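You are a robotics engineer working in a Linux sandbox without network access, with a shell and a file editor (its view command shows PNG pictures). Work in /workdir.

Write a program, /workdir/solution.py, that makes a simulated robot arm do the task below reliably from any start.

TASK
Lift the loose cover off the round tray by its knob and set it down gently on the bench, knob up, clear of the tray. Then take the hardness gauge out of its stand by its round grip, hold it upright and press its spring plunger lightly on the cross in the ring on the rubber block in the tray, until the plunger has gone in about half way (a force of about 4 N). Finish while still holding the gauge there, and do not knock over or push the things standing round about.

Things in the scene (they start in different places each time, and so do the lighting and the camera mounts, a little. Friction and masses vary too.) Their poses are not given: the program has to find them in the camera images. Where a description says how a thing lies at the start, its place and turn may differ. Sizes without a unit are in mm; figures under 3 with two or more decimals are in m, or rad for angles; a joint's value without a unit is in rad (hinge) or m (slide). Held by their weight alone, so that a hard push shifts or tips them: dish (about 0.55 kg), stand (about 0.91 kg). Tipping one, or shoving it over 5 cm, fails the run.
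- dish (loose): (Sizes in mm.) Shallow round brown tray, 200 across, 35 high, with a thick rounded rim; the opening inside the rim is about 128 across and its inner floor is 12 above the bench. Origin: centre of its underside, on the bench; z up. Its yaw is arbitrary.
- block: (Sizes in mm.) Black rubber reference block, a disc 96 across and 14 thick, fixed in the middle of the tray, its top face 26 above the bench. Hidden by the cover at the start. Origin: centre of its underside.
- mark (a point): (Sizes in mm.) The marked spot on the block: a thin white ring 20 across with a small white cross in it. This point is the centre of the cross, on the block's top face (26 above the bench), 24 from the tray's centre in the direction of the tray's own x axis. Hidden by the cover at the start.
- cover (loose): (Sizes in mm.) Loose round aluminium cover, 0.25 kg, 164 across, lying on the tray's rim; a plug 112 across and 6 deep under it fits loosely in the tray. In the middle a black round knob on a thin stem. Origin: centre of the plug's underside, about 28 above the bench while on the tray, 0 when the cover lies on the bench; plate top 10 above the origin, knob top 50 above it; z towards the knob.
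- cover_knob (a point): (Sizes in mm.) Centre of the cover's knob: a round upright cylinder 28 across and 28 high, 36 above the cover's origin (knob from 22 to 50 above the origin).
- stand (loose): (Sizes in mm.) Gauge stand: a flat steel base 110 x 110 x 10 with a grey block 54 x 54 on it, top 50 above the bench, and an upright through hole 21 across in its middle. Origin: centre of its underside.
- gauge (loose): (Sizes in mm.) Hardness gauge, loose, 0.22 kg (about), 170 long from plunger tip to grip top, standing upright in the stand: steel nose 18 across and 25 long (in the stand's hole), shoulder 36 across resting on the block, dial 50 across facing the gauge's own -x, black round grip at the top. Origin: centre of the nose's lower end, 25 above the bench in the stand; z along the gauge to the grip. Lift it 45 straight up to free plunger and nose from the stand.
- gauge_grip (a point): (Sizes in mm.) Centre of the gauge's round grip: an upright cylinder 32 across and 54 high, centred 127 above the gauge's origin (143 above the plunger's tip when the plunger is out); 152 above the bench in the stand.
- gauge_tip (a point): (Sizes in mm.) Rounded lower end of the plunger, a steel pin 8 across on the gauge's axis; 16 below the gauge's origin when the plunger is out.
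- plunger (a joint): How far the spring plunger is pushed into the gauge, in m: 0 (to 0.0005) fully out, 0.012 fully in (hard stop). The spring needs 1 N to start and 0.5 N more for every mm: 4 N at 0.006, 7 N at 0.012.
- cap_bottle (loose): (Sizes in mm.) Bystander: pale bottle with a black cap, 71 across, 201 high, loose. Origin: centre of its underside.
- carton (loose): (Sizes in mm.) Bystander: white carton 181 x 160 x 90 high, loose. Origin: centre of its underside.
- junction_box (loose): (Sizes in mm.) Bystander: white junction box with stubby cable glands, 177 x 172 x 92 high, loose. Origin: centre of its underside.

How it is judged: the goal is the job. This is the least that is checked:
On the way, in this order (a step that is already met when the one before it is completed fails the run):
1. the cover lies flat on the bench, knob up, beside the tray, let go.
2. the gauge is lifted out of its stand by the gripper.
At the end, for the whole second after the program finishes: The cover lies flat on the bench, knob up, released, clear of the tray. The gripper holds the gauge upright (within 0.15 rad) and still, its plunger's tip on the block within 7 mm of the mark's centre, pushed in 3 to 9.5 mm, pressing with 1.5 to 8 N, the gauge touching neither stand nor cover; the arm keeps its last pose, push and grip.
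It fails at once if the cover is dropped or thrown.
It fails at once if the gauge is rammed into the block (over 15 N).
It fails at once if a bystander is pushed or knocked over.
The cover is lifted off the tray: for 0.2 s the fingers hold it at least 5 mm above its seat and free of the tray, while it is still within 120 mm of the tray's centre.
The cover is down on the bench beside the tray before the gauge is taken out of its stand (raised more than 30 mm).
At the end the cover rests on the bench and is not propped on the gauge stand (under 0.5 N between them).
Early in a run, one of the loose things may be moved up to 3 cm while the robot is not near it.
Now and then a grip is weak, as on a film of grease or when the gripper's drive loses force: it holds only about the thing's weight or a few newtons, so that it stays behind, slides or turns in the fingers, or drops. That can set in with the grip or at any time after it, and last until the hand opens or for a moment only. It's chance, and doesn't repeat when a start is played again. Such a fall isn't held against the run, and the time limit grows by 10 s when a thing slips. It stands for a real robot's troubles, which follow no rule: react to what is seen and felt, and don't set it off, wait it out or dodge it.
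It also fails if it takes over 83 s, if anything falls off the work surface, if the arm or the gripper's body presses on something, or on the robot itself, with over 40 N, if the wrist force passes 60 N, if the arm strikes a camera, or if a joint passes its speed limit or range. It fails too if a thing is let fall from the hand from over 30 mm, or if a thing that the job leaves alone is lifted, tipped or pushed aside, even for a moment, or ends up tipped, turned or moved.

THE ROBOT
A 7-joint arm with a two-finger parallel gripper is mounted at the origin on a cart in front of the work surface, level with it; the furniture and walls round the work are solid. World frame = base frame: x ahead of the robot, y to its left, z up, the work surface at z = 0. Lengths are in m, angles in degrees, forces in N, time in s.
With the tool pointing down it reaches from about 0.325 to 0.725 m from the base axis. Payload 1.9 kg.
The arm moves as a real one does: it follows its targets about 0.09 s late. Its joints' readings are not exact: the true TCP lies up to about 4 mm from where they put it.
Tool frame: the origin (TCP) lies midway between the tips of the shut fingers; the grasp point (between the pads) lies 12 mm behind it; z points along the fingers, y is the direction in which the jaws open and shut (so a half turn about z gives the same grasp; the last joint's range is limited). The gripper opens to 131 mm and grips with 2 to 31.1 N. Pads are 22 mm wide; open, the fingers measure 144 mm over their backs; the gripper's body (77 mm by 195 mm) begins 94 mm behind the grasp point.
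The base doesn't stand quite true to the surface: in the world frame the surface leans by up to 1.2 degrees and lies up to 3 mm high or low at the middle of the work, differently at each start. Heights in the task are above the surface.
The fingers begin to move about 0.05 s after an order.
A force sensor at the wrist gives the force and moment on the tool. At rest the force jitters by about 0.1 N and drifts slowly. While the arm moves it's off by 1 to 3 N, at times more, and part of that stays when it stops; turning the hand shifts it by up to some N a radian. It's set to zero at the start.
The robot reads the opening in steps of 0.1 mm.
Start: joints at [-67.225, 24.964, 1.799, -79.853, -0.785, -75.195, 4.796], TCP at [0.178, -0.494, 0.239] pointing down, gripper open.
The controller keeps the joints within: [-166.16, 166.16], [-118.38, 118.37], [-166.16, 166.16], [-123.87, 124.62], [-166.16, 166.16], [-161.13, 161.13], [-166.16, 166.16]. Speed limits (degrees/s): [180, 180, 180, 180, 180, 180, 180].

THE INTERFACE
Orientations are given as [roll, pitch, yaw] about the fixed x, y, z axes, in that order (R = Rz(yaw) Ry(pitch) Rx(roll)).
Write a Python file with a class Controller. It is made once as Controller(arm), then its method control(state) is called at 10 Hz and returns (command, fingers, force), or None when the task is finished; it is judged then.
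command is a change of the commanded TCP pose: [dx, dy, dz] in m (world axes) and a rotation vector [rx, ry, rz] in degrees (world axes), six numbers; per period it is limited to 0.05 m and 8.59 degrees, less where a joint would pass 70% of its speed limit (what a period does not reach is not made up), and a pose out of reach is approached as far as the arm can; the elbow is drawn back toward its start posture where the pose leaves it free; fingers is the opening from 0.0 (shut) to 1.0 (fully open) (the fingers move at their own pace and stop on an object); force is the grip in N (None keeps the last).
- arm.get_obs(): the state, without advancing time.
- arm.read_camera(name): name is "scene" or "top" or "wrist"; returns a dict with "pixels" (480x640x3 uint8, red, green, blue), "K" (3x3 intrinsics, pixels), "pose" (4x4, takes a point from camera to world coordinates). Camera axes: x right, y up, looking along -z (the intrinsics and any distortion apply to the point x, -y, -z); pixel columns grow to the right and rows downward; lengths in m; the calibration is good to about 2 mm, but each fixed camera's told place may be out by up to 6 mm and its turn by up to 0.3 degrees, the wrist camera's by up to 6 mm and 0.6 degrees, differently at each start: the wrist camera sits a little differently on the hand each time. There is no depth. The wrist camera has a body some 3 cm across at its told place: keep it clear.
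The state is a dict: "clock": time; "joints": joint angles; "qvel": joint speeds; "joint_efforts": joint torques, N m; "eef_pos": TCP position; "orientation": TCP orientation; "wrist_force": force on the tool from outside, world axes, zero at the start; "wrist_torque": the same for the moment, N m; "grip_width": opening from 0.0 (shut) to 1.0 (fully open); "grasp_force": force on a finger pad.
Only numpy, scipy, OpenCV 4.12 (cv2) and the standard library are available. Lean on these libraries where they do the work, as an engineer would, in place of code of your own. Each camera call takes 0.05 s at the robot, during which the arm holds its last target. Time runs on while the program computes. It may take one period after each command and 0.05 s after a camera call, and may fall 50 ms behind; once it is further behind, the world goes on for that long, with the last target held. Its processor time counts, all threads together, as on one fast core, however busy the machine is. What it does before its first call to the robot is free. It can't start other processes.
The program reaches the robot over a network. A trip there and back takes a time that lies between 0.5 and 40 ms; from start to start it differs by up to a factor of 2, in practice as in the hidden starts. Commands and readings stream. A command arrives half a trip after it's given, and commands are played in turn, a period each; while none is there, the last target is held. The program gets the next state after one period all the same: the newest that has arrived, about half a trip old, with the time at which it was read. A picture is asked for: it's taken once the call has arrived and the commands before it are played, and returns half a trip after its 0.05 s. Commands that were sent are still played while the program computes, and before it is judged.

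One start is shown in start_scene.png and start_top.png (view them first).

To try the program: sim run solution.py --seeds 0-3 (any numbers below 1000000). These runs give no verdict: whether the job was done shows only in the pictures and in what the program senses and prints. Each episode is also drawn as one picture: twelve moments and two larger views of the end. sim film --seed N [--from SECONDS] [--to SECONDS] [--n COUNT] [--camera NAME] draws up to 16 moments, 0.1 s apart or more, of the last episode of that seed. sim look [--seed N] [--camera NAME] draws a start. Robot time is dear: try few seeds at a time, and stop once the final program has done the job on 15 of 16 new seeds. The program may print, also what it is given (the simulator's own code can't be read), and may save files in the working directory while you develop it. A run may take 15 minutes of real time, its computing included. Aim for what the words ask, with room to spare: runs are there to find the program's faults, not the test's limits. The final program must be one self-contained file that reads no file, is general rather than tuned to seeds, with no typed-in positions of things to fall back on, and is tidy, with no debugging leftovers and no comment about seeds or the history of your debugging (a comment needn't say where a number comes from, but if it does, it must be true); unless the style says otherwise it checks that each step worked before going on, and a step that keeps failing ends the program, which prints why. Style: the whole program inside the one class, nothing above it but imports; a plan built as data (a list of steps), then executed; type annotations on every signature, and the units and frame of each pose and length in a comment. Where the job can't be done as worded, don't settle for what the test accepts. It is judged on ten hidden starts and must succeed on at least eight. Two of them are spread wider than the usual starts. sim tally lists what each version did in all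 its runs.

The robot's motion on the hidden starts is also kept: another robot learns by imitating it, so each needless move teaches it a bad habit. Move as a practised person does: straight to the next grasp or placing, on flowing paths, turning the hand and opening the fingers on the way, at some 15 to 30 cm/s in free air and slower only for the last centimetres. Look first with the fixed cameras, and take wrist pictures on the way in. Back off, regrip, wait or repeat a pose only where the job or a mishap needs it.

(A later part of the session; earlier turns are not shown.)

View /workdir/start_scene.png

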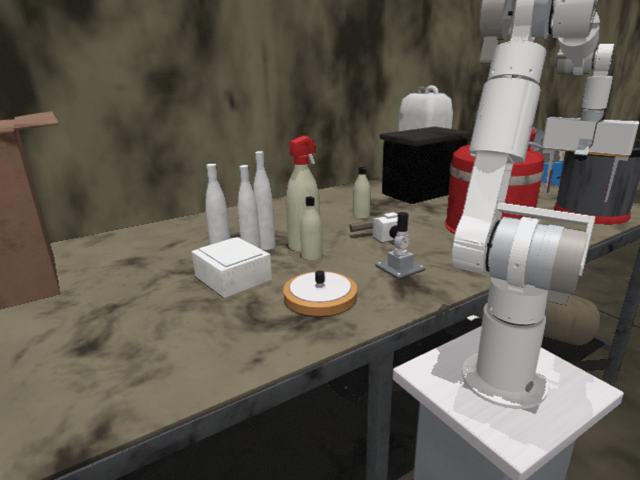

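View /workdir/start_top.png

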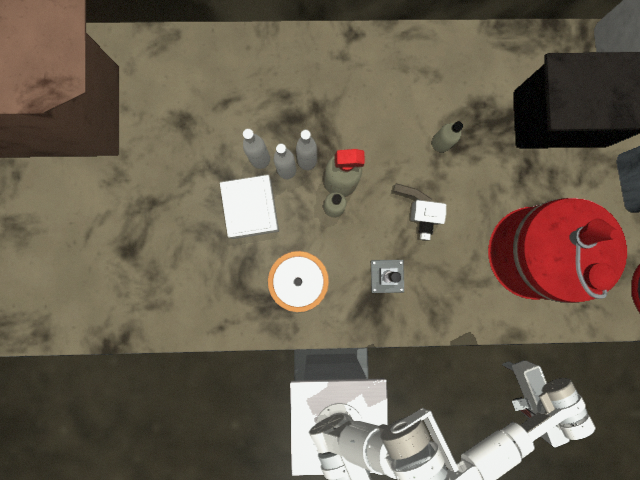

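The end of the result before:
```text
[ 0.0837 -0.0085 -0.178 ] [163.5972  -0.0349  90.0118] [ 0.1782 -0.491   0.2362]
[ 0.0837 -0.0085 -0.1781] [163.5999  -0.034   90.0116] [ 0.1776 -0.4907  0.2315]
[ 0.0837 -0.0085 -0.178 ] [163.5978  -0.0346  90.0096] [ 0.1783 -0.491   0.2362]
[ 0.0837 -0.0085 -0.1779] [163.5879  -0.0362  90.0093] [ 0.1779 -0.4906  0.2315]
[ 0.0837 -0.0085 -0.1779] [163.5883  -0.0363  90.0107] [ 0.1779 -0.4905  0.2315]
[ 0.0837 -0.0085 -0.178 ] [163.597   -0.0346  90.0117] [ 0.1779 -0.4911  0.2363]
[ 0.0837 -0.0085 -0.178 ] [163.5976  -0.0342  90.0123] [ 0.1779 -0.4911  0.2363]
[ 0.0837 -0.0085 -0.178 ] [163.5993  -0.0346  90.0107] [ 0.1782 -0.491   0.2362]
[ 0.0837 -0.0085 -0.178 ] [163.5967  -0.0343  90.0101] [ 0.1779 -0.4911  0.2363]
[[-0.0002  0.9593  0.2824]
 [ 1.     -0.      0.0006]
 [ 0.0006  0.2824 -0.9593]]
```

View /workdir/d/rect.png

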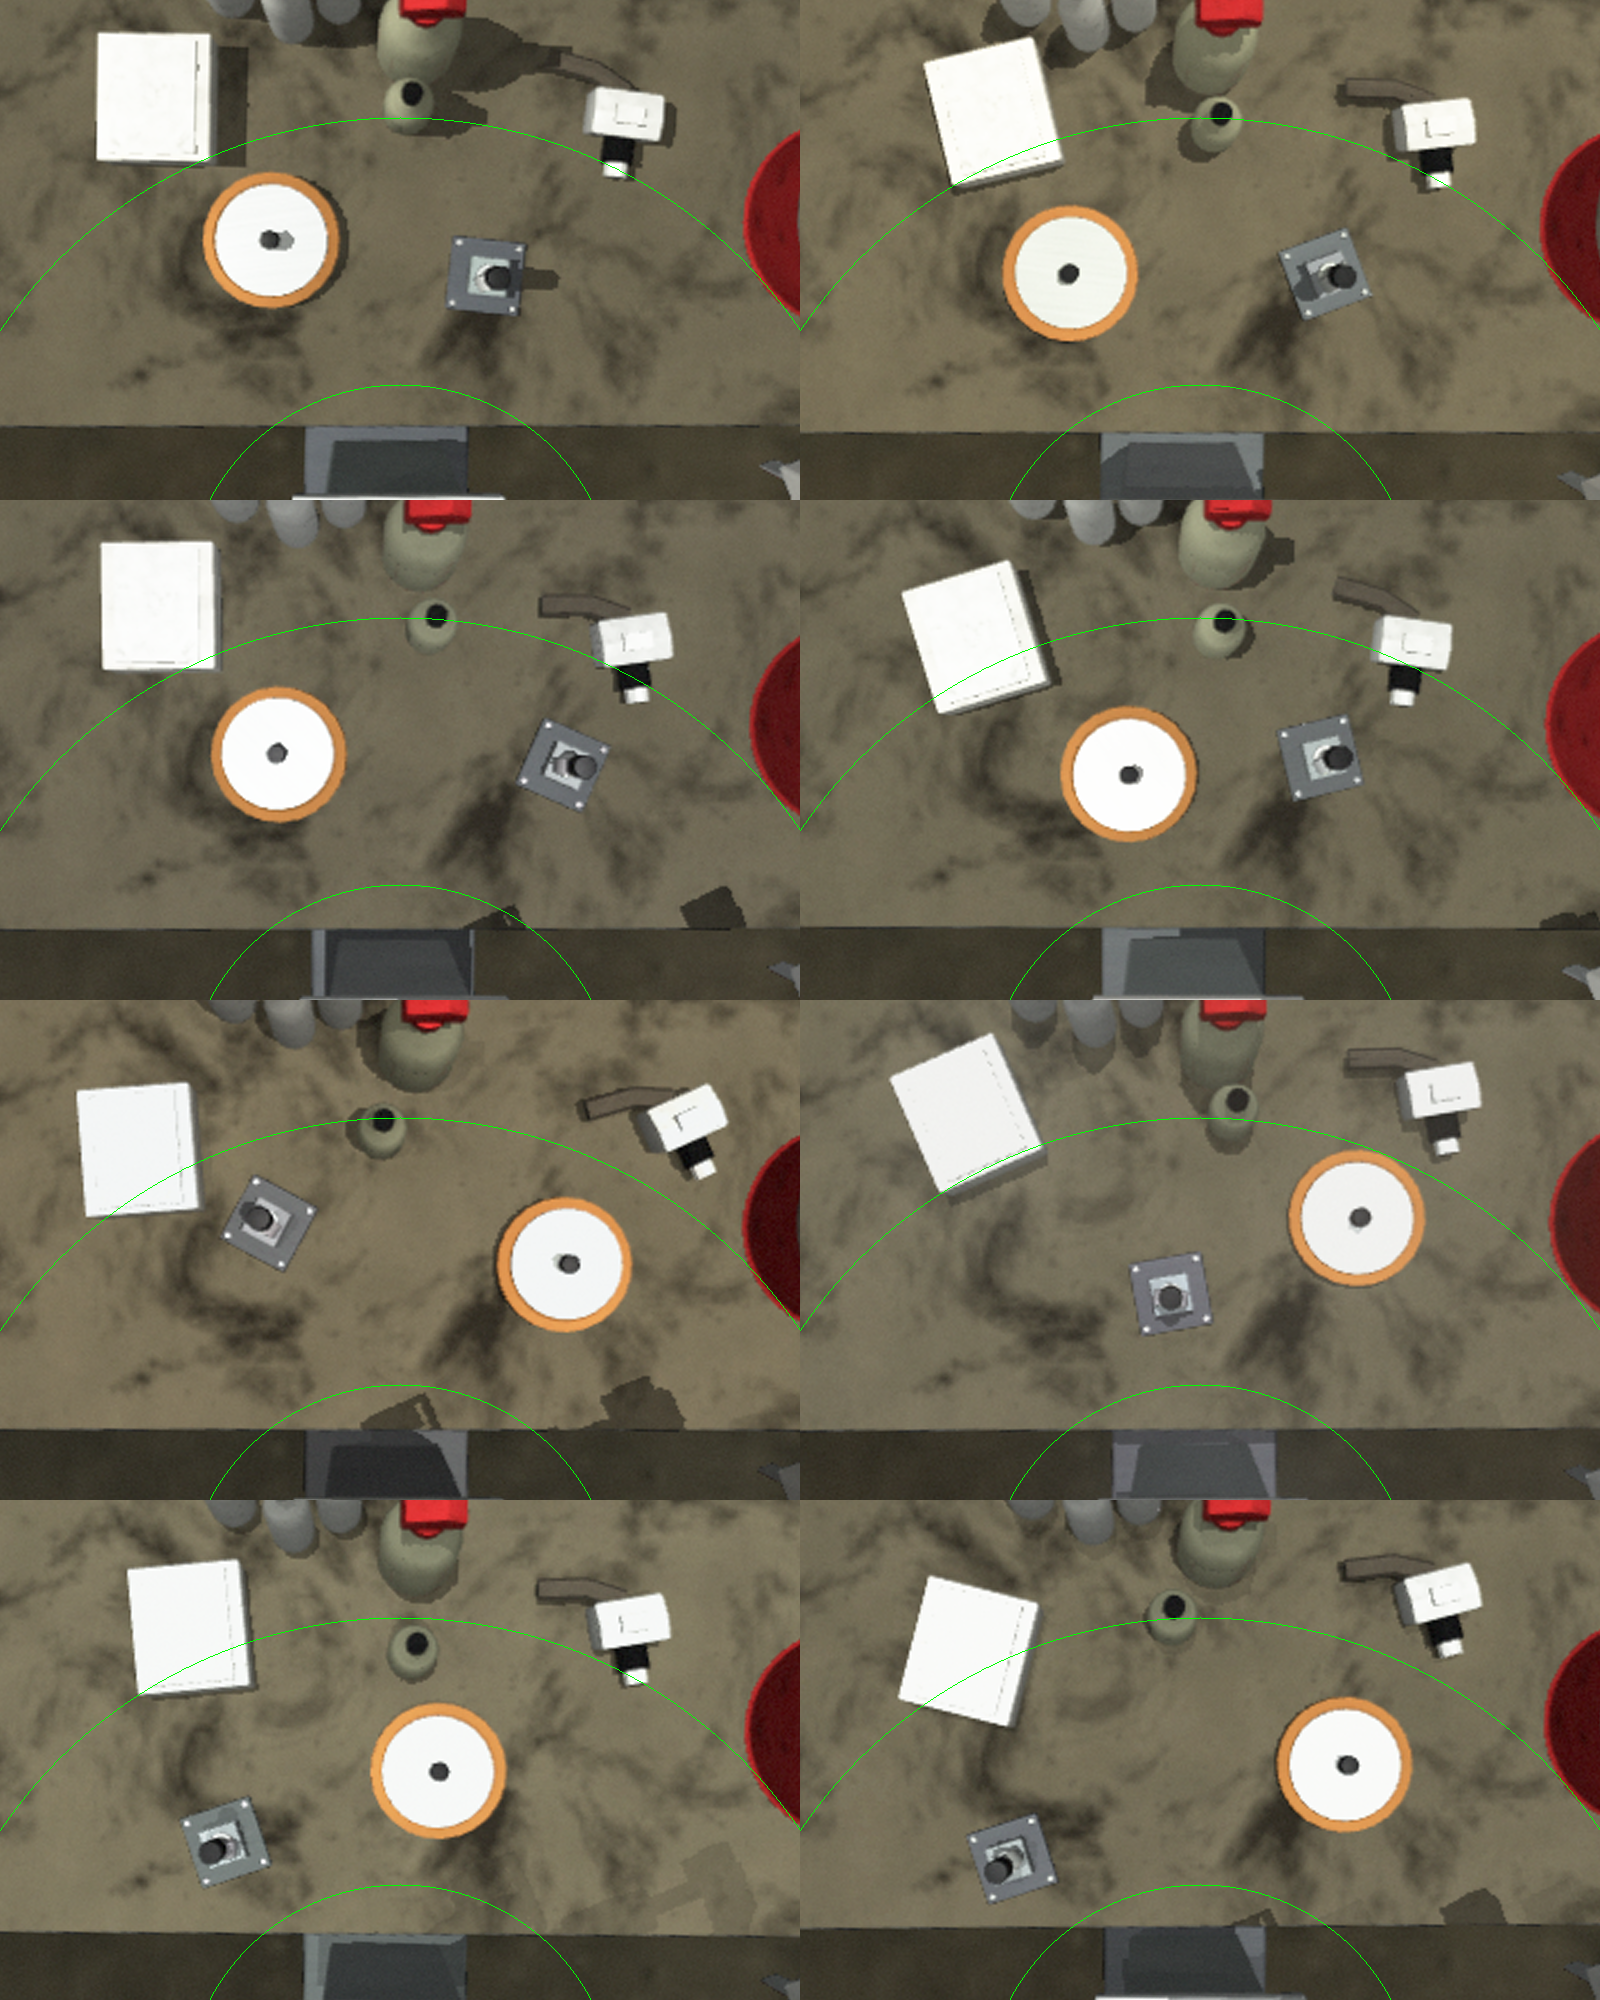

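```bash
cd /workdir; cat > m3.py <<'E'
import pickle,cv2,numpy as np
D=[pickle.load(open(f'd/g{i}.pkl','rb')) for i in range(12)]
def proj(c,P):
    q=(P-c['pose'][:3,3])@c['pose'][:3,:3]*[1,-1,-1]
    u=q@c['K'].T
    return u[...,:2]/u[...,2:]
X,Y=np.meshgrid(np.arange(.9,.15,-.003),np.arange(.7,-.7,-.003),indexing='ij')
ims=[]
for d in D:
    u=proj(d['top'],np.dstack([X,Y,0*X])).astype(np.float32)
    im=cv2.remap(d['top']['pixels'],u[...,0],u[...,1],cv2.INTER_LINEAR).astype(np.float32)
    im=cv2.GaussianBlur(im,(0,0),.8)
    L=np.log(im+3)
    a=L[...,0]-L[...,1]; b=L[...,1]-L[...,2]
    a-=np.median(a[:200]);b-=np.median(b[:200]);l=L[...,1]-np.median(L[:200,:,1])
    ims.append(np.clip(np.dstack([128-b*500,128+l*60,128+a*1200]),0,255).astype(np.uint8))
cv2.imwrite('d/rect.png',np.vstack([np.hstack(ims[i:i+3]) for i in range(0,12,3)]))
E
python3 m3.py
cat > ex.py <<'E'
import numpy as np, cv2, pickle
from scipy.spatial.transform import Rotation as R
class Controller:
    def __init__(s, arm): s.arm=arm; s.g=s.run(); s.log=[]; s.pics=[]; s.f=1.
    def control(s, st):
        s.st=st
        c=next(s.g,None); s.log.append((st,c,s.p.copy()))
        if c is None: pickle.dump((s.log,s.pics),open('/workdir/d/ex.pkl','wb'))
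        return c
    def pic(s,n='wrist'):
        c=s.arm.read_camera(n); c['name']=n; c['st']=s.arm.get_obs(); c['i']=len(s.log); s.pics.append(c); return c
    def move(s,p,yaw,T,pics=()):
        n=int(T*10); p0=s.p.copy(); r0=s.r; w=(R.from_euler('xyz',[180,0,yaw],degrees=True)*r0.inv()).as_rotvec()
        for i in range(1,n+1):
            if i in pics: s.pic()
            t=i/n; u=t*t*(3-2*t); q=p0+u*(np.array(p)-p0); r=R.from_rotvec(u*w)*r0
            c=np.r_[q-s.p,(r*s.r.inv()).as_rotvec(degrees=True)]; s.p=q; s.r=r
            yield c,s.f,25
    def wait(s,n):
        for i in range(n): yield np.zeros(6),s.f,25
    def run(s):
        s.p=s.st['eef_pos'].copy(); s.r=R.from_euler('xyz',s.st['orientation'],degrees=True)
        s.pic('top'); s.pic(); s.f=.55
        K=[.540,.192]; G=[.486,-.128]
        yield from s.move([.42,-.1,.26],-10,2)
        yield from s.move(K+[.18],20,1.6,(8,12)); yield from s.wait(5); s.pic()
        yield from s.move(K+[.1],20,.7); yield from s.wait(5); s.pic()
        yield from s.move(K+[.054],20,.7); yield from s.wait(5); s.pic()
        s.f=0; yield from s.wait(10); s.pic()
        yield from s.move(K+[.085],20,.7); yield from s.wait(5); s.pic()
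        yield from s.move([.37,.35,.085],42,1.4,(8,)); yield from s.wait(5); s.pic(); s.pic('top')
        yield from s.move([.37,.35,.04],42,.7)
        yield from s.wait(3)
        f0=s.st['wrist_force'][2]
        for i in range(25):
            if s.st['wrist_force'][2]-f0>2: break
            s.p=s.p-[0,0,.001]; yield np.array([0,0,-.001,0,0,0]),s.f,25
        yield from s.wait(3); s.f=.55; yield from s.wait(6)
        yield from s.move([.37,.35,.15],42,.8)
        yield from s.move(G+[.24],-15,2.2,(6,10,16)); yield from s.wait(5); s.pic()
        yield from s.move(G+[.19],-15,.6); yield from s.wait(5); s.pic()
        yield from s.move(G+[.137],-15,.7); yield from s.wait(5); s.pic()
        s.f=0; yield from s.wait(10); s.pic()
        yield from s.move(G+[.2],-15,1); yield from s.wait(5); s.pic()
        yield from s.move(K+[.19],20,2,(10,14,17)); yield from s.wait(5); s.pic(); s.pic('scene'); s.pic('top')
        yield from s.move(K+[.17],20,.5); yield from s.wait(5); s.pic()
        for i in range(24):
            s.p=s.p-[0,0,.001]; yield np.array([0,0,-.001,0,0,0]),s.f,25
        yield from s.wait(15); s.pic(); s.pic('scene')
E
sim run ex.py --seeds 2
```

View /workdir/d/rect.png

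```text
seed 2: ran (33.12 s, 0.05 s of it while the program computed)
  peaks (forces smoothed over 0.04 s; joint_speed as a share of its limit): {'wrist_N': 7.75, 'joint_speed': 0.2}
seed 2 drawn, picture: /workdir/pics/film_13_2.png
1 run
```

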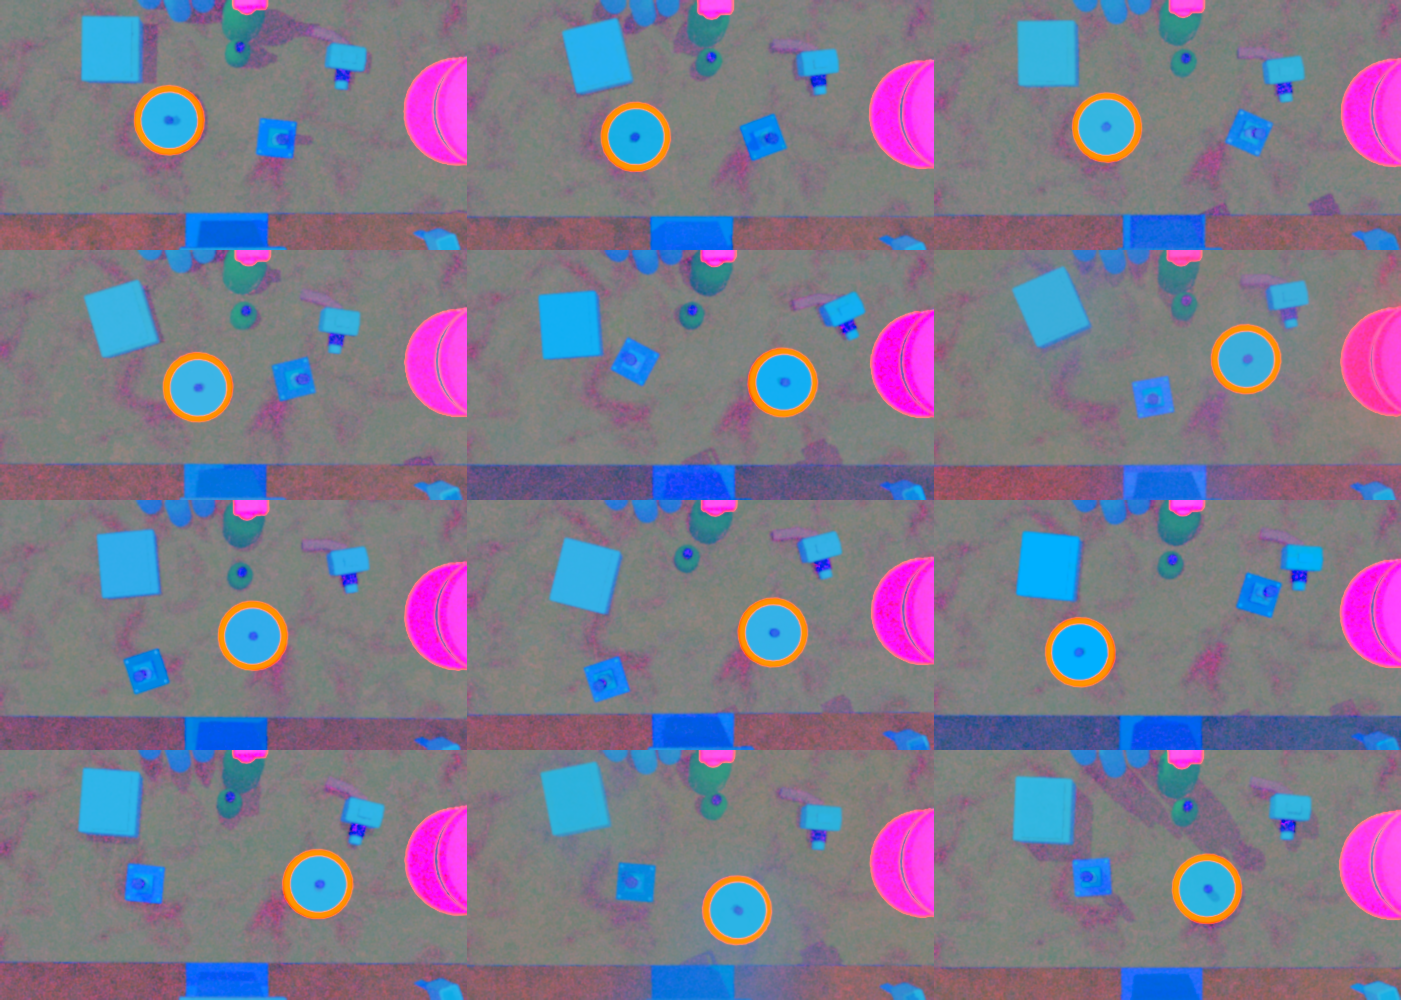

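```bash
cd /workdir; cat > m4.py <<'E'
import pickle,cv2,numpy as np
np.set_printoptions(precision=1,suppress=True,linewidth=200)
log,pics=pickle.load(open('d/ex.pkl','rb'))
for i,(st,c,p) in enumerate(log):
    print(i,'%.2f'%st['clock'],p*1000,(st['eef_pos']-p)*1000,st['orientation'],st['wrist_force'],np.round(st['wrist_torque']*100),'%.1f %.1f'%(st['grip_width']*131,st['grasp_force']))
ims=[]
for k,c in enumerate(pics):
    im=c['pixels'][...,::-1].copy(); cv2.putText(im,f"{k} i{c['i']}",(5,25),0,.8,(0,255,255),2); ims.append(im)
ims=ims[1:]
while len(ims)%12: ims.append(0*im)
for j in range(0,len(ims),12): cv2.imwrite(f'd/w{j//12}.png',np.vstack([np.hstack(ims[j+i:j+i+3]) for i in range(0,12,3)]))
E
python3 m4.py > d/log.txt; awk 'NR<60 || NR%2==0' d/log.txt | cut -c1-170
```

View /workdir/d/w0.png

View /workdir/d/w1.png

View /workdir/pics/film_13_2.png

```text
0 0.00 [ 179.9 -488.2  236.4] [-1.8 -2.8 -0.2] [-179.9    0.4  -70.1] [0. 0. 0.] [ 0.  0. -0.] 131.0 0.0
1 0.24 [ 184.9 -480.   236.9] [ -6.9 -10.9  -0.6] [-179.9    0.4  -70.1] [ 0.1 -0.4  0.1] [-2.  0.  0.] 129.4 0.0
2 0.34 [ 192.8 -467.2  237.7] [-13.7 -22.   -0.7] [-180.     0.2  -69.7] [-0.8 -1.1 -0.4] [-5.  0.  0.] 112.8 0.0
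3 0.44 [ 203.3 -450.3  238.7] [-19.6 -31.7  -0.5] [-180.     0.1  -68.6] [-0.1 -1.6 -0.8] [-5.  2. -0.] 92.0 0.0
4 0.54 [ 215.9 -429.9  239.9] [-23.6 -39.6  -0.4] [-180.     0.   -66.6] [ 0.6 -0.6  0.3] [-3.  2.  1.] 75.3 0.0
5 0.64 [ 230.4 -406.5  241.4] [-27.6 -46.3  -0.4] [-180.    0.  -64.] [-0.9  0.6  0.1] [-3. -0. -0.] 72.4 0.0
6 0.74 [ 246.3 -380.8  242.9] [-30.9 -51.8  -0.5] [-180.    -0.   -60.9] [-0.3 -0.4 -0.4] [-1.  1. -0.] 72.1 0.0
7 0.84 [ 263.3 -353.4  244.6] [-33.5 -56.1  -0.5] [-180.    -0.1  -57.3] [ 0.4 -0.   0.2] [-1.  1.  0.] 72.1 0.0
8 0.94 [ 281.  -324.7  246.3] [-35.4 -59.1  -0.4] [-180.    -0.2  -53.4] [-1.1 -0.2  0.7] [-1.  1.  0.] 72.1 0.0
9 1.04 [ 299.1 -295.5  248.1] [-36.5 -61.   -0.3] [-180.    -0.2  -49.2] [-0.7 -0.2  0.9] [1. 1. 1.] 72.1 0.0
10 1.14 [ 317.2 -266.3  249.9] [-37.  -61.7  -0.1] [-180.    -0.3  -44.8] [-0.7 -0.9  1.5] [ 1.  1. -0.] 72.1 0.0
11 1.24 [ 334.9 -237.6  251.6] [-36.8 -61.2   0.1] [-180.    -0.3  -40.3] [-0.2  0.4  0.1] [ 2.  1. -1.] 72.1 0.0
12 1.34 [ 351.9 -210.2  253.3] [-35.7 -59.6   0.3] [-180.    -0.4  -35.8] [ 0.  -0.6 -1.9] [ 2.  3. -0.] 72.1 0.0
13 1.44 [ 367.8 -184.5  254.9] [-33.8 -56.9   0.5] [180.   -0.5 -31.4] [-0.2  0.8 -1.5] [ 3.  1. -1.] 72.1 0.0
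14 1.54 [ 382.2 -161.1  256.3] [-31.3 -52.7   0.8] [180.   -0.5 -27.2] [-0.2  1.5 -1.9] [ 2.  1. -2.] 72.1 0.0
15 1.64 [ 394.8 -140.7  257.5] [-28.4 -47.3   0.9] [179.9  -0.5 -23.2] [ 0.9  0.2 -0.6] [ 3. -1.  0.] 72.1 0.0
16 1.74 [ 405.3 -123.8  258.6] [-24.9 -40.6   1.3] [179.9  -0.5 -19.6] [-0.5 -0.2 -0.3] [ 3. -0.  0.] 72.1 0.0
17 1.84 [ 413.2 -110.9  259.3] [-20.1 -32.8   2. ] [179.9  -0.6 -16.4] [ 1.4  0.7 -0.5] [ 4. -1.  1.] 72.1 0.0
18 1.94 [ 418.2 -102.8  259.8] [-14.7 -23.9   2.5] [179.9  -0.6 -13.8] [-1.4  0.9 -0.2] [ 3. -1.  0.] 72.1 0.0
19 2.04 [ 420. -100.  260.] [ -8.5 -13.7   3. ] [179.9  -0.6 -11.8] [0.1 0.5 0.2] [ 5. -1. -0.] 72.1 0.0
20 2.14 [421.3 -96.7 259.1] [-4.2 -8.9  4.1] [179.9  -0.5 -10.5] [0.1 0.5 0.2] [ 3. -3. -1.] 72.1 0.0
21 2.24 [425.2 -87.5 256.6] [ -5.8 -15.1   6.2] [179.9  -0.5 -10.1] [-0.6  0.6  0.2] [-1.  0. -0.] 72.1 0.0
22 2.34 [431.1 -73.1 252.6] [-10.7 -26.8   8.9] [179.8  -0.3  -9.7] [-0.5 -0.   0.3] [-4.  3. -1.] 72.1 0.0
23 2.44 [438.8 -54.4 247.5] [-14.2 -36.4  11.4] [179.9  -0.4  -8.8] [-1.3 -0.2  0. ] [-1.  0. -1.] 72.1 0.0
24 2.54 [447.8 -32.3 241.4] [-17.4 -44.8  13.6] [179.9  -0.4  -7.4] [-0.2 -0.   0.6] [-2.  1. -0.] 72.1 0.0
25 2.64 [458.   -7.6 234.7] [-20.  -50.8  15.1] [179.9  -0.3  -5.5] [-0.5 -0.3 -0.5] [ 0.  2. -1.] 72.1 0.0
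26 2.74 [468.8  18.8 227.5] [-21.8 -55.4  16.3] [179.9  -0.3  -3.2] [ 0.3  1.3 -1.2] [-0.  1.  0.] 72.1 0.0
27 2.84 [480.  46. 220.] [-22.9 -58.1  17. ] [179.9  -0.3  -0.7] [-0.5  0.4 -1.4] [0. 1. 1.] 72.1 0.0
28 3.02 [491.2  73.2 212.5] [-22.8 -54.7  15.6] [179.9  -0.1   2.4] [-1.7 -1.2 -0.3] [-9. 13. -0.] 72.1 0.0
29 3.12 [502.   99.6 205.3] [-22.4 -61.3  17.8] [179.7  -0.4   4.5] [ 0.3  1.  -0.1] [ 1. -1. -0.] 72.1 0.0
30 3.22 [512.2 124.3 198.6] [-21.7 -56.9  16.6] [179.8  -0.3   7.5] [-0.4 -1.1 -0.4] [ 2. -0. -0.] 72.1 0.0
31 3.32 [521.2 146.4 192.5] [-20. -53.  15.] [179.8  -0.3  10.2] [ 0.6 -0.6  0. ] [ 2. -0.  1.] 72.1 0.0
32 3.49 [528.9 165.1 187.4] [-17.8 -42.1  11. ] [179.9  -0.   13.2] [-2.8 -0.4 -0.4] [-6. 17. -0.] 72.1 0.0
33 3.59 [534.8 179.5 183.4] [-12.4 -41.3  12.7] [179.7  -0.5  14.8] [0.5 0.  0.7] [-1. -3.  0.] 72.1 0.0
34 3.69 [538.7 188.7 180.9] [-10.1 -28.7   8.6] [179.9  -0.4  17. ] [-0.3  0.5  0.8] [ 6. -2.  0.] 72.1 0.0
35 3.79 [540. 192. 180.] [ -5.3 -18.1   5.2] [179.9  -0.3  18.4] [-0.4  1.   0.3] [ 3. -4. -1.] 72.1 0.0
36 3.89 [540. 192. 180.] [-2.  -6.9  2.5] [179.9  -0.3  19.5] [0.1 1.8 0.3] [ 7. -3. -0.] 72.1 0.0
37 3.99 [540. 192. 180.] [-0.2 -4.   1.9] [179.8  -0.3  19.9] [ 0.3  1.  -0.1] [ 2. -2. -0.] 72.1 0.0
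38 4.09 [540. 192. 180.] [ 0.  -4.   2.4] [179.8  -0.4  19.9] [0.1 0.3 0.3] [1. 0. 0.] 72.1 0.0
39 4.19 [540. 192. 180.] [-0.  -3.9  2.7] [179.8  -0.4  19.9] [-0.3  0.7  0.4] [ 1. -0. -1.] 72.1 0.0
40 4.29 [540. 192. 180.] [-0.3 -3.6  2.5] [179.9  -0.4  19.9] [-0.   0.8 -0. ] [ 1. -0. -0.] 72.1 0.0
41 4.39 [540.  192.  175.6] [-0.3 -3.4  6.9] [179.9  -0.4  19.9] [-0.2  0.4  0.3] [ 0. -1. -1.] 72.1 0.0
42 4.57 [540.  192.  164.1] [-0.  -2.9 18. ] [179.9  -0.4  19.9] [0.1 0.8 0.5] [-1.  0.  1.] 72.1 0.0
43 4.67 [540.  192.  148.5] [ 1.  -2.7 29.9] [179.9  -0.6  19.9] [0.2 0.8 1.6] [ 0.  1. -0.] 72.1 0.0
44 4.77 [540.  192.  131.5] [ 0.5 -2.7 35.4] [179.9  -0.5  19.9] [0.4 1.2 0.5] [1. 1. 0.] 72.1 0.0
45 4.87 [540.  192.  115.9] [-0.  -2.8 35.2] [179.9  -0.4  19.9] [-0.1  0.7  0.2] [1. 0. 0.] 72.1 0.0
46 4.97 [540.  192.  104.4] [-0.2 -2.8 29.6] [179.9  -0.3  19.9] [-1.3  0.2 -0.2] [ 1. -0. -0.] 72.1 0.0
47 5.07 [540. 192. 100.] [-0.6 -2.9 18.2] [179.9  -0.3  20. ] [-0.5  0.5 -0.9] [ 0. -0. -0.] 72.1 0.0
48 5.17 [540. 192. 100.] [-0.9 -3.   6.5] [179.9  -0.2  20. ] [-0.6  0.3 -1. ] [ 1. -1. -0.] 72.1 0.0
49 5.27 [540. 192. 100.] [-0.7 -3.   2. ] [179.9  -0.2  20. ] [-0.1  0.6 -0.2] [ 0. -0. -1.] 72.1 0.0
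50 5.37 [540. 192. 100.] [-0.7 -3.1  2. ] [179.9  -0.3  20. ] [-0.8  0.9 -0.1] [-1.  1. -0.] 72.1 0.0
51 5.47 [540. 192. 100.] [-0.3 -2.9  2.5] [179.9  -0.4  20. ] [-0.5  0.8  0.3] [ 1.  0. -1.] 72.1 0.0
52 5.57 [540. 192. 100.] [-0.3 -2.9  2.5] [179.9  -0.4  19.9] [-0.4  0.8  0.2] [ 1. -1. -0.] 72.1 0.0
53 5.67 [540.  192.   97.5] [-0.3 -2.9  5. ] [179.9  -0.4  19.9] [-0.5  0.5  0.1] [ 0. -1. -0.] 72.1 0.0
54 5.84 [540.  192.   90.9] [-0.1 -2.8 11.3] [179.9  -0.4  20. ] [-0.5  0.8  0.7] [ 1. -1. -0.] 72.1 0.0
55 5.94 [540.  192.   81.9] [ 0.5 -2.7 18.1] [179.9  -0.5  19.9] [-0.9  0.6  0.5] [-0.  1. -1.] 72.1 0.0
56 6.04 [540.  192.   72.1] [ 0.7 -2.6 21.7] [179.9  -0.5  19.9] [-0.6  1.5  0.8] [0. 1. 0.] 72.1 0.0
57 6.14 [540.  192.   63.1] [-0.  -2.8 21.1] [179.9  -0.4  19.9] [-0.8  0.7  0. ] [1. 0. 0.] 72.1 0.0
58 6.24 [540.  192.   56.5] [-0.3 -2.8 17.8] [179.9  -0.3  19.9] [-0.6  0.3  0. ] [1. 0. 1.] 72.1 0.0
59 6.34 [540. 192.  54.] [-0.5 -2.9 11.3] [179.9  -0.3  19.9] [-0.3  1.4 -0.3] [ 1. -0.  0.] 72.1 0.0
61 6.54 [540. 192.  54.] [-0.5 -3.   2.2] [179.9  -0.3  19.9] [ 0.   0.5 -0. ] [ 1. -1.  0.] 72.1 0.0
63 6.74 [540. 192.  54.] [-0.5 -3.   2.3] [179.9  -0.4  19.9] [-0.3  0.7  0.1] [ 1. -0.  0.] 72.1 0.0
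65 6.94 [540. 192.  54.] [-0.3 -2.9  2.3] [179.9  -0.4  19.9] [-0.3  0.8  0.1] [0. 0. 0.] 72.1 0.0
67 7.22 [540. 192.  54.] [-0.2 -3.   2.3] [179.9  -0.4  19.9] [-0.3  0.8  0. ] [ 0.  0. -1.] 53.9 0.0
69 7.42 [540. 192.  54.] [ 0.1 -3.7  2.3] [179.8  -0.4  19.9] [ 0.2  0.2 -0.1] [-15.  -6.   1.] 27.4 25.0
71 7.62 [540. 192.  54.] [ 0.1 -3.7  2.3] [179.8  -0.4  19.9] [ 0.2 -0.4 -0.2] [-25.  -9.   0.] 27.4 25.0
73 7.82 [540. 192.  54.] [ 0.  -3.6  2.3] [179.8  -0.4  19.9] [ 0.4 -0.5 -0.1] [-30. -13.   1.] 27.4 25.0
75 8.02 [540.  192.   55.7] [-0.1 -3.3  0.6] [179.9  -0.4  19.9] [ 0.2 -0.9  0.1] [-35. -14.   1.] 27.4 25.0
77 8.30 [540.  192.   66.2] [-0.9 -2.6 -9.3] [180.   -0.3  19.9] [ 0.4  0.3 -1.4] [-15. -17.  -1.] 27.4 25.0
79 8.50 [540.  192.   78.9] [ -1.1  -1.7 -11.3] [180.   -0.3  20. ] [ 0.2 -0.  -2.3] [ 2. -3.  0.] 27.4 25.0
81 8.70 [540. 192.  85.] [-0.3 -2.4 -4.1] [179.9  -0.4  20. ] [-0.   0.6 -2. ] [ 3. -1.  0.] 27.4 25.0
83 8.90 [540. 192.  85.] [-0.1 -2.8  2.3] [179.9  -0.4  19.9] [ 0.1  0.9 -2. ] [ 2. -1.  1.] 27.4 25.0
85 9.10 [540. 192.  85.] [-0.2 -2.9  2.7] [179.9  -0.4  19.9] [-0.   0.8 -1.9] [ 1. -1.  1.] 27.4 25.0
87 9.30 [537.5 194.3  85. ] [ 2.3 -5.2  2.6] [179.9  -0.4  19.9] [-0.1  0.6 -2.1] [ 2. -1. -1.] 27.4 25.0
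89 9.58 [519.9 210.7  85. ] [ 17.7 -19.9   1.8] [179.8  -0.4  20.2] [ 0.9 -0.1 -2.3] [-2. -9.  1.] 27.4 25.0
91 9.78 [490.4 238.1  85. ] [ 29.5 -30.8   2.2] [179.9  -0.4  22.5] [-0.6 -0.4 -2.2] [-1. -4. -0.] 27.4 25.0
93 9.98 [455. 271.  85.] [ 35.4 -35.6   2.7] [179.9  -0.4  26.3] [-0.8  0.6 -1.1] [ 1. -2.  1.] 27.4 25.0
95 10.27 [419.6 303.9  85. ] [ 33.1 -30.6   3.2] [-180.    -0.6   31.4] [ 1.3  1.2 -1.7] [ 21. -16.  -0.] 27.4 25.0
97 10.47 [390.1 331.3  85. ] [ 30.4 -30.4   2.7] [180.   -0.5  35.4] [-1.6  2.  -2. ] [16.  6.  0.] 27.4 25.0
99 10.67 [372.5 347.7  85. ] [ 18.8 -20.3   2.9] [179.9  -0.4  39.2] [-0.2  1.5 -3. ] [6. 4. 1.] 27.4 25.0
101 10.87 [370. 350.  85.] [ 3.2 -5.9  2.6] [179.9  -0.4  41.5] [-1.1  0.6 -1.8] [6. 4. 0.] 27.4 25.0
103 11.07 [370. 350.  85.] [ 0.2 -3.7  2.7] [179.8  -0.4  41.9] [-0.7  0.3 -1.6] [ 1. -1.  0.] 27.4 25.0
105 11.27 [370. 350.  85.] [ 0.1 -3.3  2.5] [179.9  -0.4  41.9] [-0.3  0.6 -1.8] [ 2. -1.  1.] 27.4 25.0
107 11.62 [370.  350.   76.1] [-0.1 -3.  11.1] [179.9  -0.4  41.9] [-0.   0.8 -1.7] [ 2.  0. -1.] 27.4 25.0
109 11.82 [370.  350.   57.7] [ 0.4 -2.3 21.2] [179.9  -0.5  41.9] [-0.5  0.1 -1.1] [2. 0. 0.] 27.4 25.0
111 12.03 [370.  350.   42.5] [-0.3 -2.9 17.5] [179.9  -0.3  41.9] [-0.4  0.8 -2.2] [ 2. -2. -0.] 27.4 25.0
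113 12.22 [370. 350.  40.] [-0.6 -3.1  4.8] [179.9  -0.3  41.9] [ 0.5  0.2 -2.3] [ 2. -2. -0.] 27.4 25.0
115 12.43 [370. 350.  40.] [-0.4 -3.2  2.2] [179.9  -0.3  41.9] [-0.3  1.  -1.8] [2. 0. 0.] 27.4 25.0
117 12.62 [370. 350.  38.] [-0.3 -3.   4.3] [179.9  -0.4  41.9] [-0.5  0.5 -1.5] [ 2. -1. -0.] 27.4 25.0
119 12.82 [370. 350.  36.] [-0.4 -3.   4.2] [179.9  -0.4  41.9] [-0.5  0.9 -1.4] [ 3. -1. -0.] 27.4 25.0
121 13.03 [370. 350.  34.] [-0.3 -3.   4.3] [179.9  -0.4  41.9] [-0.6  0.8 -1.4] [ 2. -1.  0.] 27.4 25.0
123 13.22 [370. 350.  32.] [-0.3 -2.9  4.3] [179.9  -0.4  41.9] [-0.6  0.7 -1.8] [ 1. -2. -1.] 27.4 25.0
125 13.43 [370. 350.  30.] [-0.2 -2.9  4.3] [179.9  -0.4  41.9] [-0.6  0.5 -1.6] [ 1. -1. -1.] 27.4 25.0
127 13.62 [370. 350.  28.] [-0.2 -2.9  4.3] [179.9  -0.4  41.9] [-0.6  0.5 -1.5] [ 2. -1. -0.] 27.4 25.0
129 13.82 [370. 350.  27.] [ 0.1 -2.9  4.1] [179.9  -0.4  42. ] [-1.4 -0.3  2.9] [-1. 28.  3.] 27.4 25.0
131 14.03 [370. 350.  27.] [ 0.4 -2.6  4.1] [179.9  -0.5  41.9] [-2.2 -0.4  7.3] [-11.  47.   2.] 27.4 25.0
133 14.22 [370. 350.  27.] [ 0.8 -2.3  3.8] [179.9  -0.6  41.9] [-0.2  1.  -0. ] [ 5. -6. -0.] 29.0 0.0
135 14.43 [370. 350.  27.] [ 0.1 -2.7  2.3] [179.9  -0.4  41.9] [-0.3  0.6  0.1] [0. 1. 0.] 65.6 0.0
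137 14.62 [370. 350.  27.] [-0.1 -2.9  2.2] [179.9  -0.4  41.9] [-0.6  0.9  0.2] [-1. -0.  1.] 72.0 0.0
139 14.82 [370.  350.   46.2] [ -0.5  -3.1 -16.8] [179.9  -0.3  41.9] [-0.5  0.8 -0.3] [ 1. -1. -0.] 72.1 0.0
141 15.03 [370.  350.   88.5] [ -0.7  -3.5 -40.8] [179.9  -0.2  41.9] [-1.3 -0.  -0.3] [ 2. -1. -1.] 72.1 0.0
143 15.22 [370.  350.  130.8] [ -0.1  -3.  -40.7] [179.9  -0.4  41.9] [0.1 1.3 0.1] [ 1. -0. -0.] 72.1 0.0
145 15.43 [370. 350. 150.] [  0.3  -2.8 -17.2] [179.9  -0.5  41.9] [-0.2  1.   0.6] [-0.  0.  1.] 72.1 0.0
147 15.62 [372.7 338.9 152.1] [-2.5  8.2  0.6] [179.9  -0.6  41.9] [-0.4  0.8  0.6] [ 2. -1.  0.] 72.1 0.0
149 15.82 [380.1 308.3 157.8] [-8.2 28.  -3.9] [179.9  -0.3  40.7] [-0.5  1.8  0.7] [ 4. -0.  1.] 72.1 0.0
151 16.02 [391.2 262.7 166.4] [-11.4  42.7  -6.2] [179.9  -0.4  37. ] [0.3 0.8 0.4] [ 3. -0.  0.] 72.1 0.0
153 16.31 [404.9 206.3 177. ] [-15.3  56.2  -9.1] [-180.    -0.3   31.8] [0.1 2.3 1.7] [5. 2. 0.] 72.1 0.0
155 16.51 [420.1 143.5 188.9] [-15.3  60.7  -9.2] [179.9  -0.4  24.9] [-0.1 -0.4  0.6] [ 2.  1. -0.] 72.1 0.0
157 16.79 [435.9  78.5 201.1] [-17.7  66.3 -11.2] [-180.    -0.2   17.8] [-1.1 -0.2 -0.5] [-1.  0. -0.] 72.1 0.0
159 16.99 [451.1  15.7 213. ] [-16.5  62.9 -10. ] [180.   -0.4   9.9] [ 0.7 -0.  -1.3] [ 0.  1. -0.] 72.1 0.0
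161 17.19 [464.8 -40.7 223.6] [-14.7  56.4  -8.4] [180.   -0.4   2.4] [-1.6 -0.4  0.2] [ 0.  1. -0.] 72.1 0.0
163 17.48 [475.9 -86.3 232.2] [-11.6  47.9  -6.8] [-179.9   -0.4   -4.2] [-0.4 -1.6 -1.9] [-4. -2. -0.] 72.1 0.0
165 17.68 [ 483.3 -116.9  237.9] [-8.2 31.  -4.1] [180.   -0.3  -9.8] [-0.7 -0.  -0.3] [-2. -1. -0.] 72.1 0.0
167 17.88 [ 486. -128.  240.] [-3.5 10.9 -0.7] [180.   -0.3 -13.5] [0.  0.6 0.1] [-3. -2. -0.] 72.1 0.0
169 18.07 [ 486. -128.  240.] [-0.5 -1.5  1.8] [180.   -0.3 -14.9] [0.2 0.5 0.6] [-2. -1. -0.] 72.1 0.0
171 18.27 [ 486. -128.  240.] [ 0.1 -1.9  2.2] [179.9  -0.3 -15. ] [0.4 1.  0.5] [0. 1. 0.] 72.1 0.0
173 18.48 [ 486.  -128.   236.3] [-0.2 -2.5  6. ] [179.9  -0.4 -15. ] [-0.1  1.  -0.1] [ 0.  1. -1.] 72.1 0.0
175 18.76 [ 486. -128.  215.] [ 0.1 -3.  23.6] [179.9  -0.5 -15.1] [-0.   1.1  0.5] [ 1. -0. -0.] 72.1 0.0
177 18.96 [ 486.  -128.   193.7] [-0.3 -2.8 24.1] [179.9  -0.4 -15.1] [ 0.4  1.5 -0.1] [ 1. -1. -0.] 72.1 0.0
179 19.16 [ 486. -128.  190.] [-0.7 -2.7  6.3] [179.9  -0.3 -15.1] [-0.3  0.9  0. ] [ 0. -0. -1.] 72.1 0.0
181 19.36 [ 486. -128.  190.] [-0.2 -3.1  1.9] [179.9  -0.3 -15.1] [ 0.1  0.5 -0.1] [ 0. -0. -0.] 72.1 0.0
183 19.56 [ 486. -128.  190.] [-0.2 -3.   2.2] [179.9  -0.4 -15.1] [ 0.1  0.6 -0.1] [-0. -0.  0.] 72.1 0.0
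185 19.83 [ 486.  -128.   179.5] [-0.  -3.  12.7] [179.9  -0.4 -15.1] [-0.   0.4  0.2] [ 1. -0. -0.] 72.1 0.0
187 20.03 [ 486.  -128.   157.9] [ 0.2 -3.1 24.8] [179.9  -0.5 -15.1] [-0.4  0.3  1.2] [ 0.  0. -0.] 72.1 0.0
189 20.23 [ 486.  -128.   139.9] [-0.4 -2.9 20.4] [179.9  -0.3 -15.1] [ 1.1  1.7 -0.3] [1. 0. 0.] 72.1 0.0
191 20.43 [ 486. -128.  137.] [-0.6 -2.8  5.4] [179.9  -0.3 -15.1] [-0.1  0.4 -0.2] [-0. -1.  0.] 72.1 0.0
193 20.63 [ 486. -128.  137.] [-0.1 -3.1  2.1] [179.9  -0.4 -15.1] [-0.1  0.7  0.4] [0. 0. 0.] 72.1 0.0
195 20.83 [ 486. -128.  137.] [-0.2 -3.   2.1] [179.9  -0.4 -15.1] [ 0.   0.3 -0.1] [-1. -0. -0.] 72.1 0.0
197 21.11 [ 486. -128.  137.] [-0.2 -3.   2.3] [179.9  -0.4 -15.1] [ 0.   0.6 -0.1] [-0.  1.  0.] 70.5 0.0
199 21.31 [ 486. -128.  137.] [-0.3 -3.3  2.3] [179.8  -0.4 -15.1] [-0.3  0.2  0.3] [-7.  3. -0.] 33.0 0.1
201 21.51 [ 486. -128.  137.] [-0.2 -3.   2.3] [179.9  -0.4 -15.1] [0.  0.5 0. ] [ 1.  1. -1.] 31.4 25.0
203 21.71 [ 486. -128.  137.] [-0.2 -3.   2.3] [179.9  -0.4 -15.1] [0.4 0.6 0.3] [ 2.  0. -0.] 31.4 25.0
205 21.91 [ 486. -128.  137.] [-0.2 -2.9  2.3] [179.9  -0.4 -15.1] [0.  0.4 0.1] [ 4. -0.  0.] 31.4 25.0
207 22.18 [ 486.  -128.   143.6] [-0.2 -2.9 -4.2] [179.9  -0.4 -15.1] [-0.   0.6 -0.1] [ 1. -1.  1.] 31.4 25.0
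209 22.38 [ 486.  -128.   159.2] [ -1.4  -2.6 -14.6] [179.9  -0.2 -15.1] [ 1.1 -0.3 -2. ] [-4. -5.  0.] 31.4 25.0
211 22.58 [ 486.  -128.   177.8] [ -0.6  -2.7 -16.7] [179.9  -0.3 -15.1] [ 0.6 -0.7 -2.7] [ 3. -1.  0.] 31.4 25.0
213 22.78 [ 486.  -128.   193.4] [ -0.3  -2.9 -13.5] [179.9  -0.4 -15.1] [-1.2  0.3 -1.6] [ 2. -1. -0.] 31.4 25.0
215 22.98 [ 486. -128.  200.] [-0.2 -3.  -4.5] [179.9  -0.4 -15.1] [-0.5  0.5 -2.5] [ 2. -0.  0.] 31.4 25.0
217 23.18 [ 486. -128.  200.] [-0.2 -3.   2.1] [179.9  -0.4 -15.1] [ 0.2  0.4 -2. ] [ 2. -0. -0.] 31.4 25.0
219 23.38 [ 486. -128.  200.] [-0.2 -2.9  2.2] [179.9  -0.4 -15.1] [-0.   0.6 -2.3] [ 2. -2. -1.] 31.4 25.0
221 23.58 [ 486.4 -125.7  199.9] [-0.3 -5.3  2.6] [179.9  -0.4 -15.1] [-0.   0.1 -2.2] [ 1. -2. -0.] 31.4 25.0
223 23.86 [ 489.3 -108.6  199.4] [ -3.6 -21.    2.8] [179.8  -0.3 -14.9] [ 0.  -0.4 -1.9] [-5.  2. -0.] 31.4 25.0
225 24.06 [494.4 -78.  198.4] [ -5.5 -33.8   3.3] [179.9  -0.4 -13. ] [-0.  -0.3 -2.5] [-2.  0. -0.] 31.4 25.0
227 24.26 [501.2 -37.8 197.2] [ -7.  -43.1   3.6] [179.9  -0.4  -9.6] [-0.4 -0.4 -3.1] [-0. -0. -0.] 31.4 25.0
229 24.46 [509.    8.1 195.7] [ -7.9 -49.    3.8] [179.9  -0.4  -5.2] [-0.1 -0.5 -1.8] [ 0. -1. -1.] 31.4 25.0
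231 24.73 [517.   55.9 194.3] [ -8.1 -45.1   3.8] [-180.    -0.4    0.3] [-0.5  0.6 -3.4] [16.  4. -1.] 31.4 25.0
233 24.93 [524.8 101.8 192.8] [ -8.  -48.2   3.7] [-180.    -0.4    5. ] [-0.5  3.3 -3.1] [24. -0. -0.] 31.4 25.0
235 25.21 [531.6 142.  191.6] [ -7.7 -38.2   2.8] [-180.    -0.3   10.5] [-1.3  1.6 -3.2] [17. 16. -1.] 31.4 25.0
237 25.41 [536.7 172.6 190.6] [ -6.  -31.7   2.8] [-179.9   -0.4   14.5] [-1.1  3.4 -2.9] [27.  4.  0.] 31.4 25.0
239 25.68 [539.6 189.7 190.1] [ -1.9 -24.6   3.3] [179.7  -0.4  17.5] [ 0.8 -0.4 -1. ] [-14. -16.   0.] 31.4 25.0
241 25.88 [540. 192. 190.] [-0.9 -5.4  1.9] [179.9  -0.3  19.7] [ 0.5  0.6 -2.6] [ 1. -4.  0.] 31.4 25.0
243 26.08 [540. 192. 190.] [-0.2 -3.1  2.2] [179.9  -0.4  20. ] [-0.4  0.3 -1.9] [ 2.  0. -0.] 31.4 25.0
245 26.28 [540. 192. 190.] [-0.2 -3.2  2.3] [179.9  -0.4  19.9] [-0.4  0.7 -2.7] [ 4. -1.  0.] 31.4 25.0
247 26.72 [540. 192. 183.] [-0.2 -3.   9.3] [179.9  -0.4  19.9] [-0.5  0.2 -2.4] [ 3.  0. -1.] 31.4 25.0
249 26.92 [540.  192.  172.1] [ 0.1 -2.8 13.6] [179.9  -0.4  19.9] [-1.   0.7 -2.5] [ 1.  1. -0.] 31.4 25.0
251 27.12 [540. 192. 170.] [-0.5 -2.9  4.4] [179.9  -0.3  19.9] [-0.6  0.9 -3.1] [ 2. -3. -1.] 31.4 25.0
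253 27.32 [540. 192. 170.] [-0.4 -3.   2.2] [179.9  -0.4  19.9] [-0.1  0.8 -2.2] [ 2. -1.  0.] 31.4 25.0
255 27.52 [540. 192. 170.] [-0.5 -3.   2.1] [179.9  -0.3  19.9] [-0.2  0.7 -2.4] [ 2. -0. -1.] 31.4 25.0
257 27.80 [540. 192. 168.] [-0.3 -2.9  4.2] [179.9  -0.4  19.9] [-0.2  0.5 -2.2] [ 2. -0. -0.] 31.4 25.0
259 28.00 [540. 192. 166.] [ 0.3 -2.7  4.7] [179.9  -0.4  19.9] [ 0.1  0.9 -2.4] [ 2. -2. -0.] 31.4 25.0
261 28.20 [540. 192. 164.] [-0.1 -2.9  4.4] [179.9  -0.4  19.9] [-0.3  0.6 -2.1] [ 2. -1. -1.] 31.4 25.0
263 28.40 [540. 192. 162.] [-0.2 -2.9  4.3] [179.9  -0.4  19.9] [ 0.   1.  -2.4] [ 2. -1. -0.] 31.4 25.0
265 28.60 [540. 192. 160.] [-0.2 -2.9  4.3] [179.9  -0.4  19.9] [-0.1  0.7 -2.3] [ 2. -1. -0.] 31.4 25.0
267 28.80 [540. 192. 158.] [-0.2 -2.9  4.3] [179.9  -0.4  19.9] [ 0.1  0.4 -2. ] [ 1. -1.  1.] 31.4 25.0
269 29.00 [540. 192. 156.] [-0.2 -2.9  4.3] [179.9  -0.4  19.9] [-0.   0.6 -2.1] [ 2. -1. -1.] 31.4 25.0
271 29.20 [540. 192. 154.] [-0.  -2.9  4.8] [179.9  -0.4  19.9] [-0.5  0.4 -0.3] [ 3.  4. -0.] 31.4 25.0
273 29.40 [540. 192. 152.] [ 0.  -2.9  4.8] [179.9  -0.4  19.9] [-0.5  0.8  0.4] [ 2.  7. -1.] 31.4 25.0
275 29.60 [540. 192. 150.] [ 0.1 -2.9  4.8] [179.9  -0.4  19.9] [-0.8  0.5  1.4] [ 3.  8. -1.] 31.4 25.0
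277 29.80 [540. 192. 148.] [ 0.1 -2.9  4.8] [179.9  -0.4  19.9] [-0.8  0.6  2.1] [ 4.  9. -1.] 31.4 25.0
279 30.00 [540. 192. 146.] [ 0.1 -2.9  4.8] [179.9  -0.4  19.9] [-1.   0.5  3.3] [ 3. 10. -0.] 31.4 25.0
281 30.20 [540. 192. 146.] [ 0.1 -2.9  2.9] [179.9  -0.4  19.9] [-0.6  0.8  3.9] [ 2. 10. -1.] 31.4 25.0
283 30.40 [540. 192. 146.] [ 0.  -3.   2.6] [179.9  -0.4  19.9] [-0.3  0.6  4. ] [ 3.  7. -1.] 31.4 25.0
285 30.60 [540. 192. 146.] [-0.2 -3.   2.3] [179.9  -0.4  19.9] [-0.3  1.   4.2] [3. 3. 0.] 31.4 25.0
287 30.80 [540. 192. 146.] [-0.3 -3.1  2.2] [179.9  -0.4  19.9] [-0.4  0.7  4.5] [3. 0. 0.] 31.4 25.0
289 31.00 [540. 192. 146.] [-0.2 -3.   2.2] [179.9  -0.4  19.9] [-0.2  0.8  4.4] [ 1.  2. -0.] 31.4 25.0
291 31.20 [540. 192. 146.] [-0.2 -3.   2.2] [179.9  -0.4  19.9] [-0.4  0.6  4.2] [-1.  1. -1.] 31.4 25.0
293 31.40 [540. 192. 146.] [-0.2 -3.   2.3] [179.9  -0.4  19.9] [-0.2  0.8  3.9] [-1.  1. -0.] 31.4 25.0
295 31.60 [540. 192. 146.] [-0.2 -3.   2.3] [179.9  -0.4  19.9] [-0.1  0.5  4.2] [-3.  0. -1.] 31.4 25.0
```

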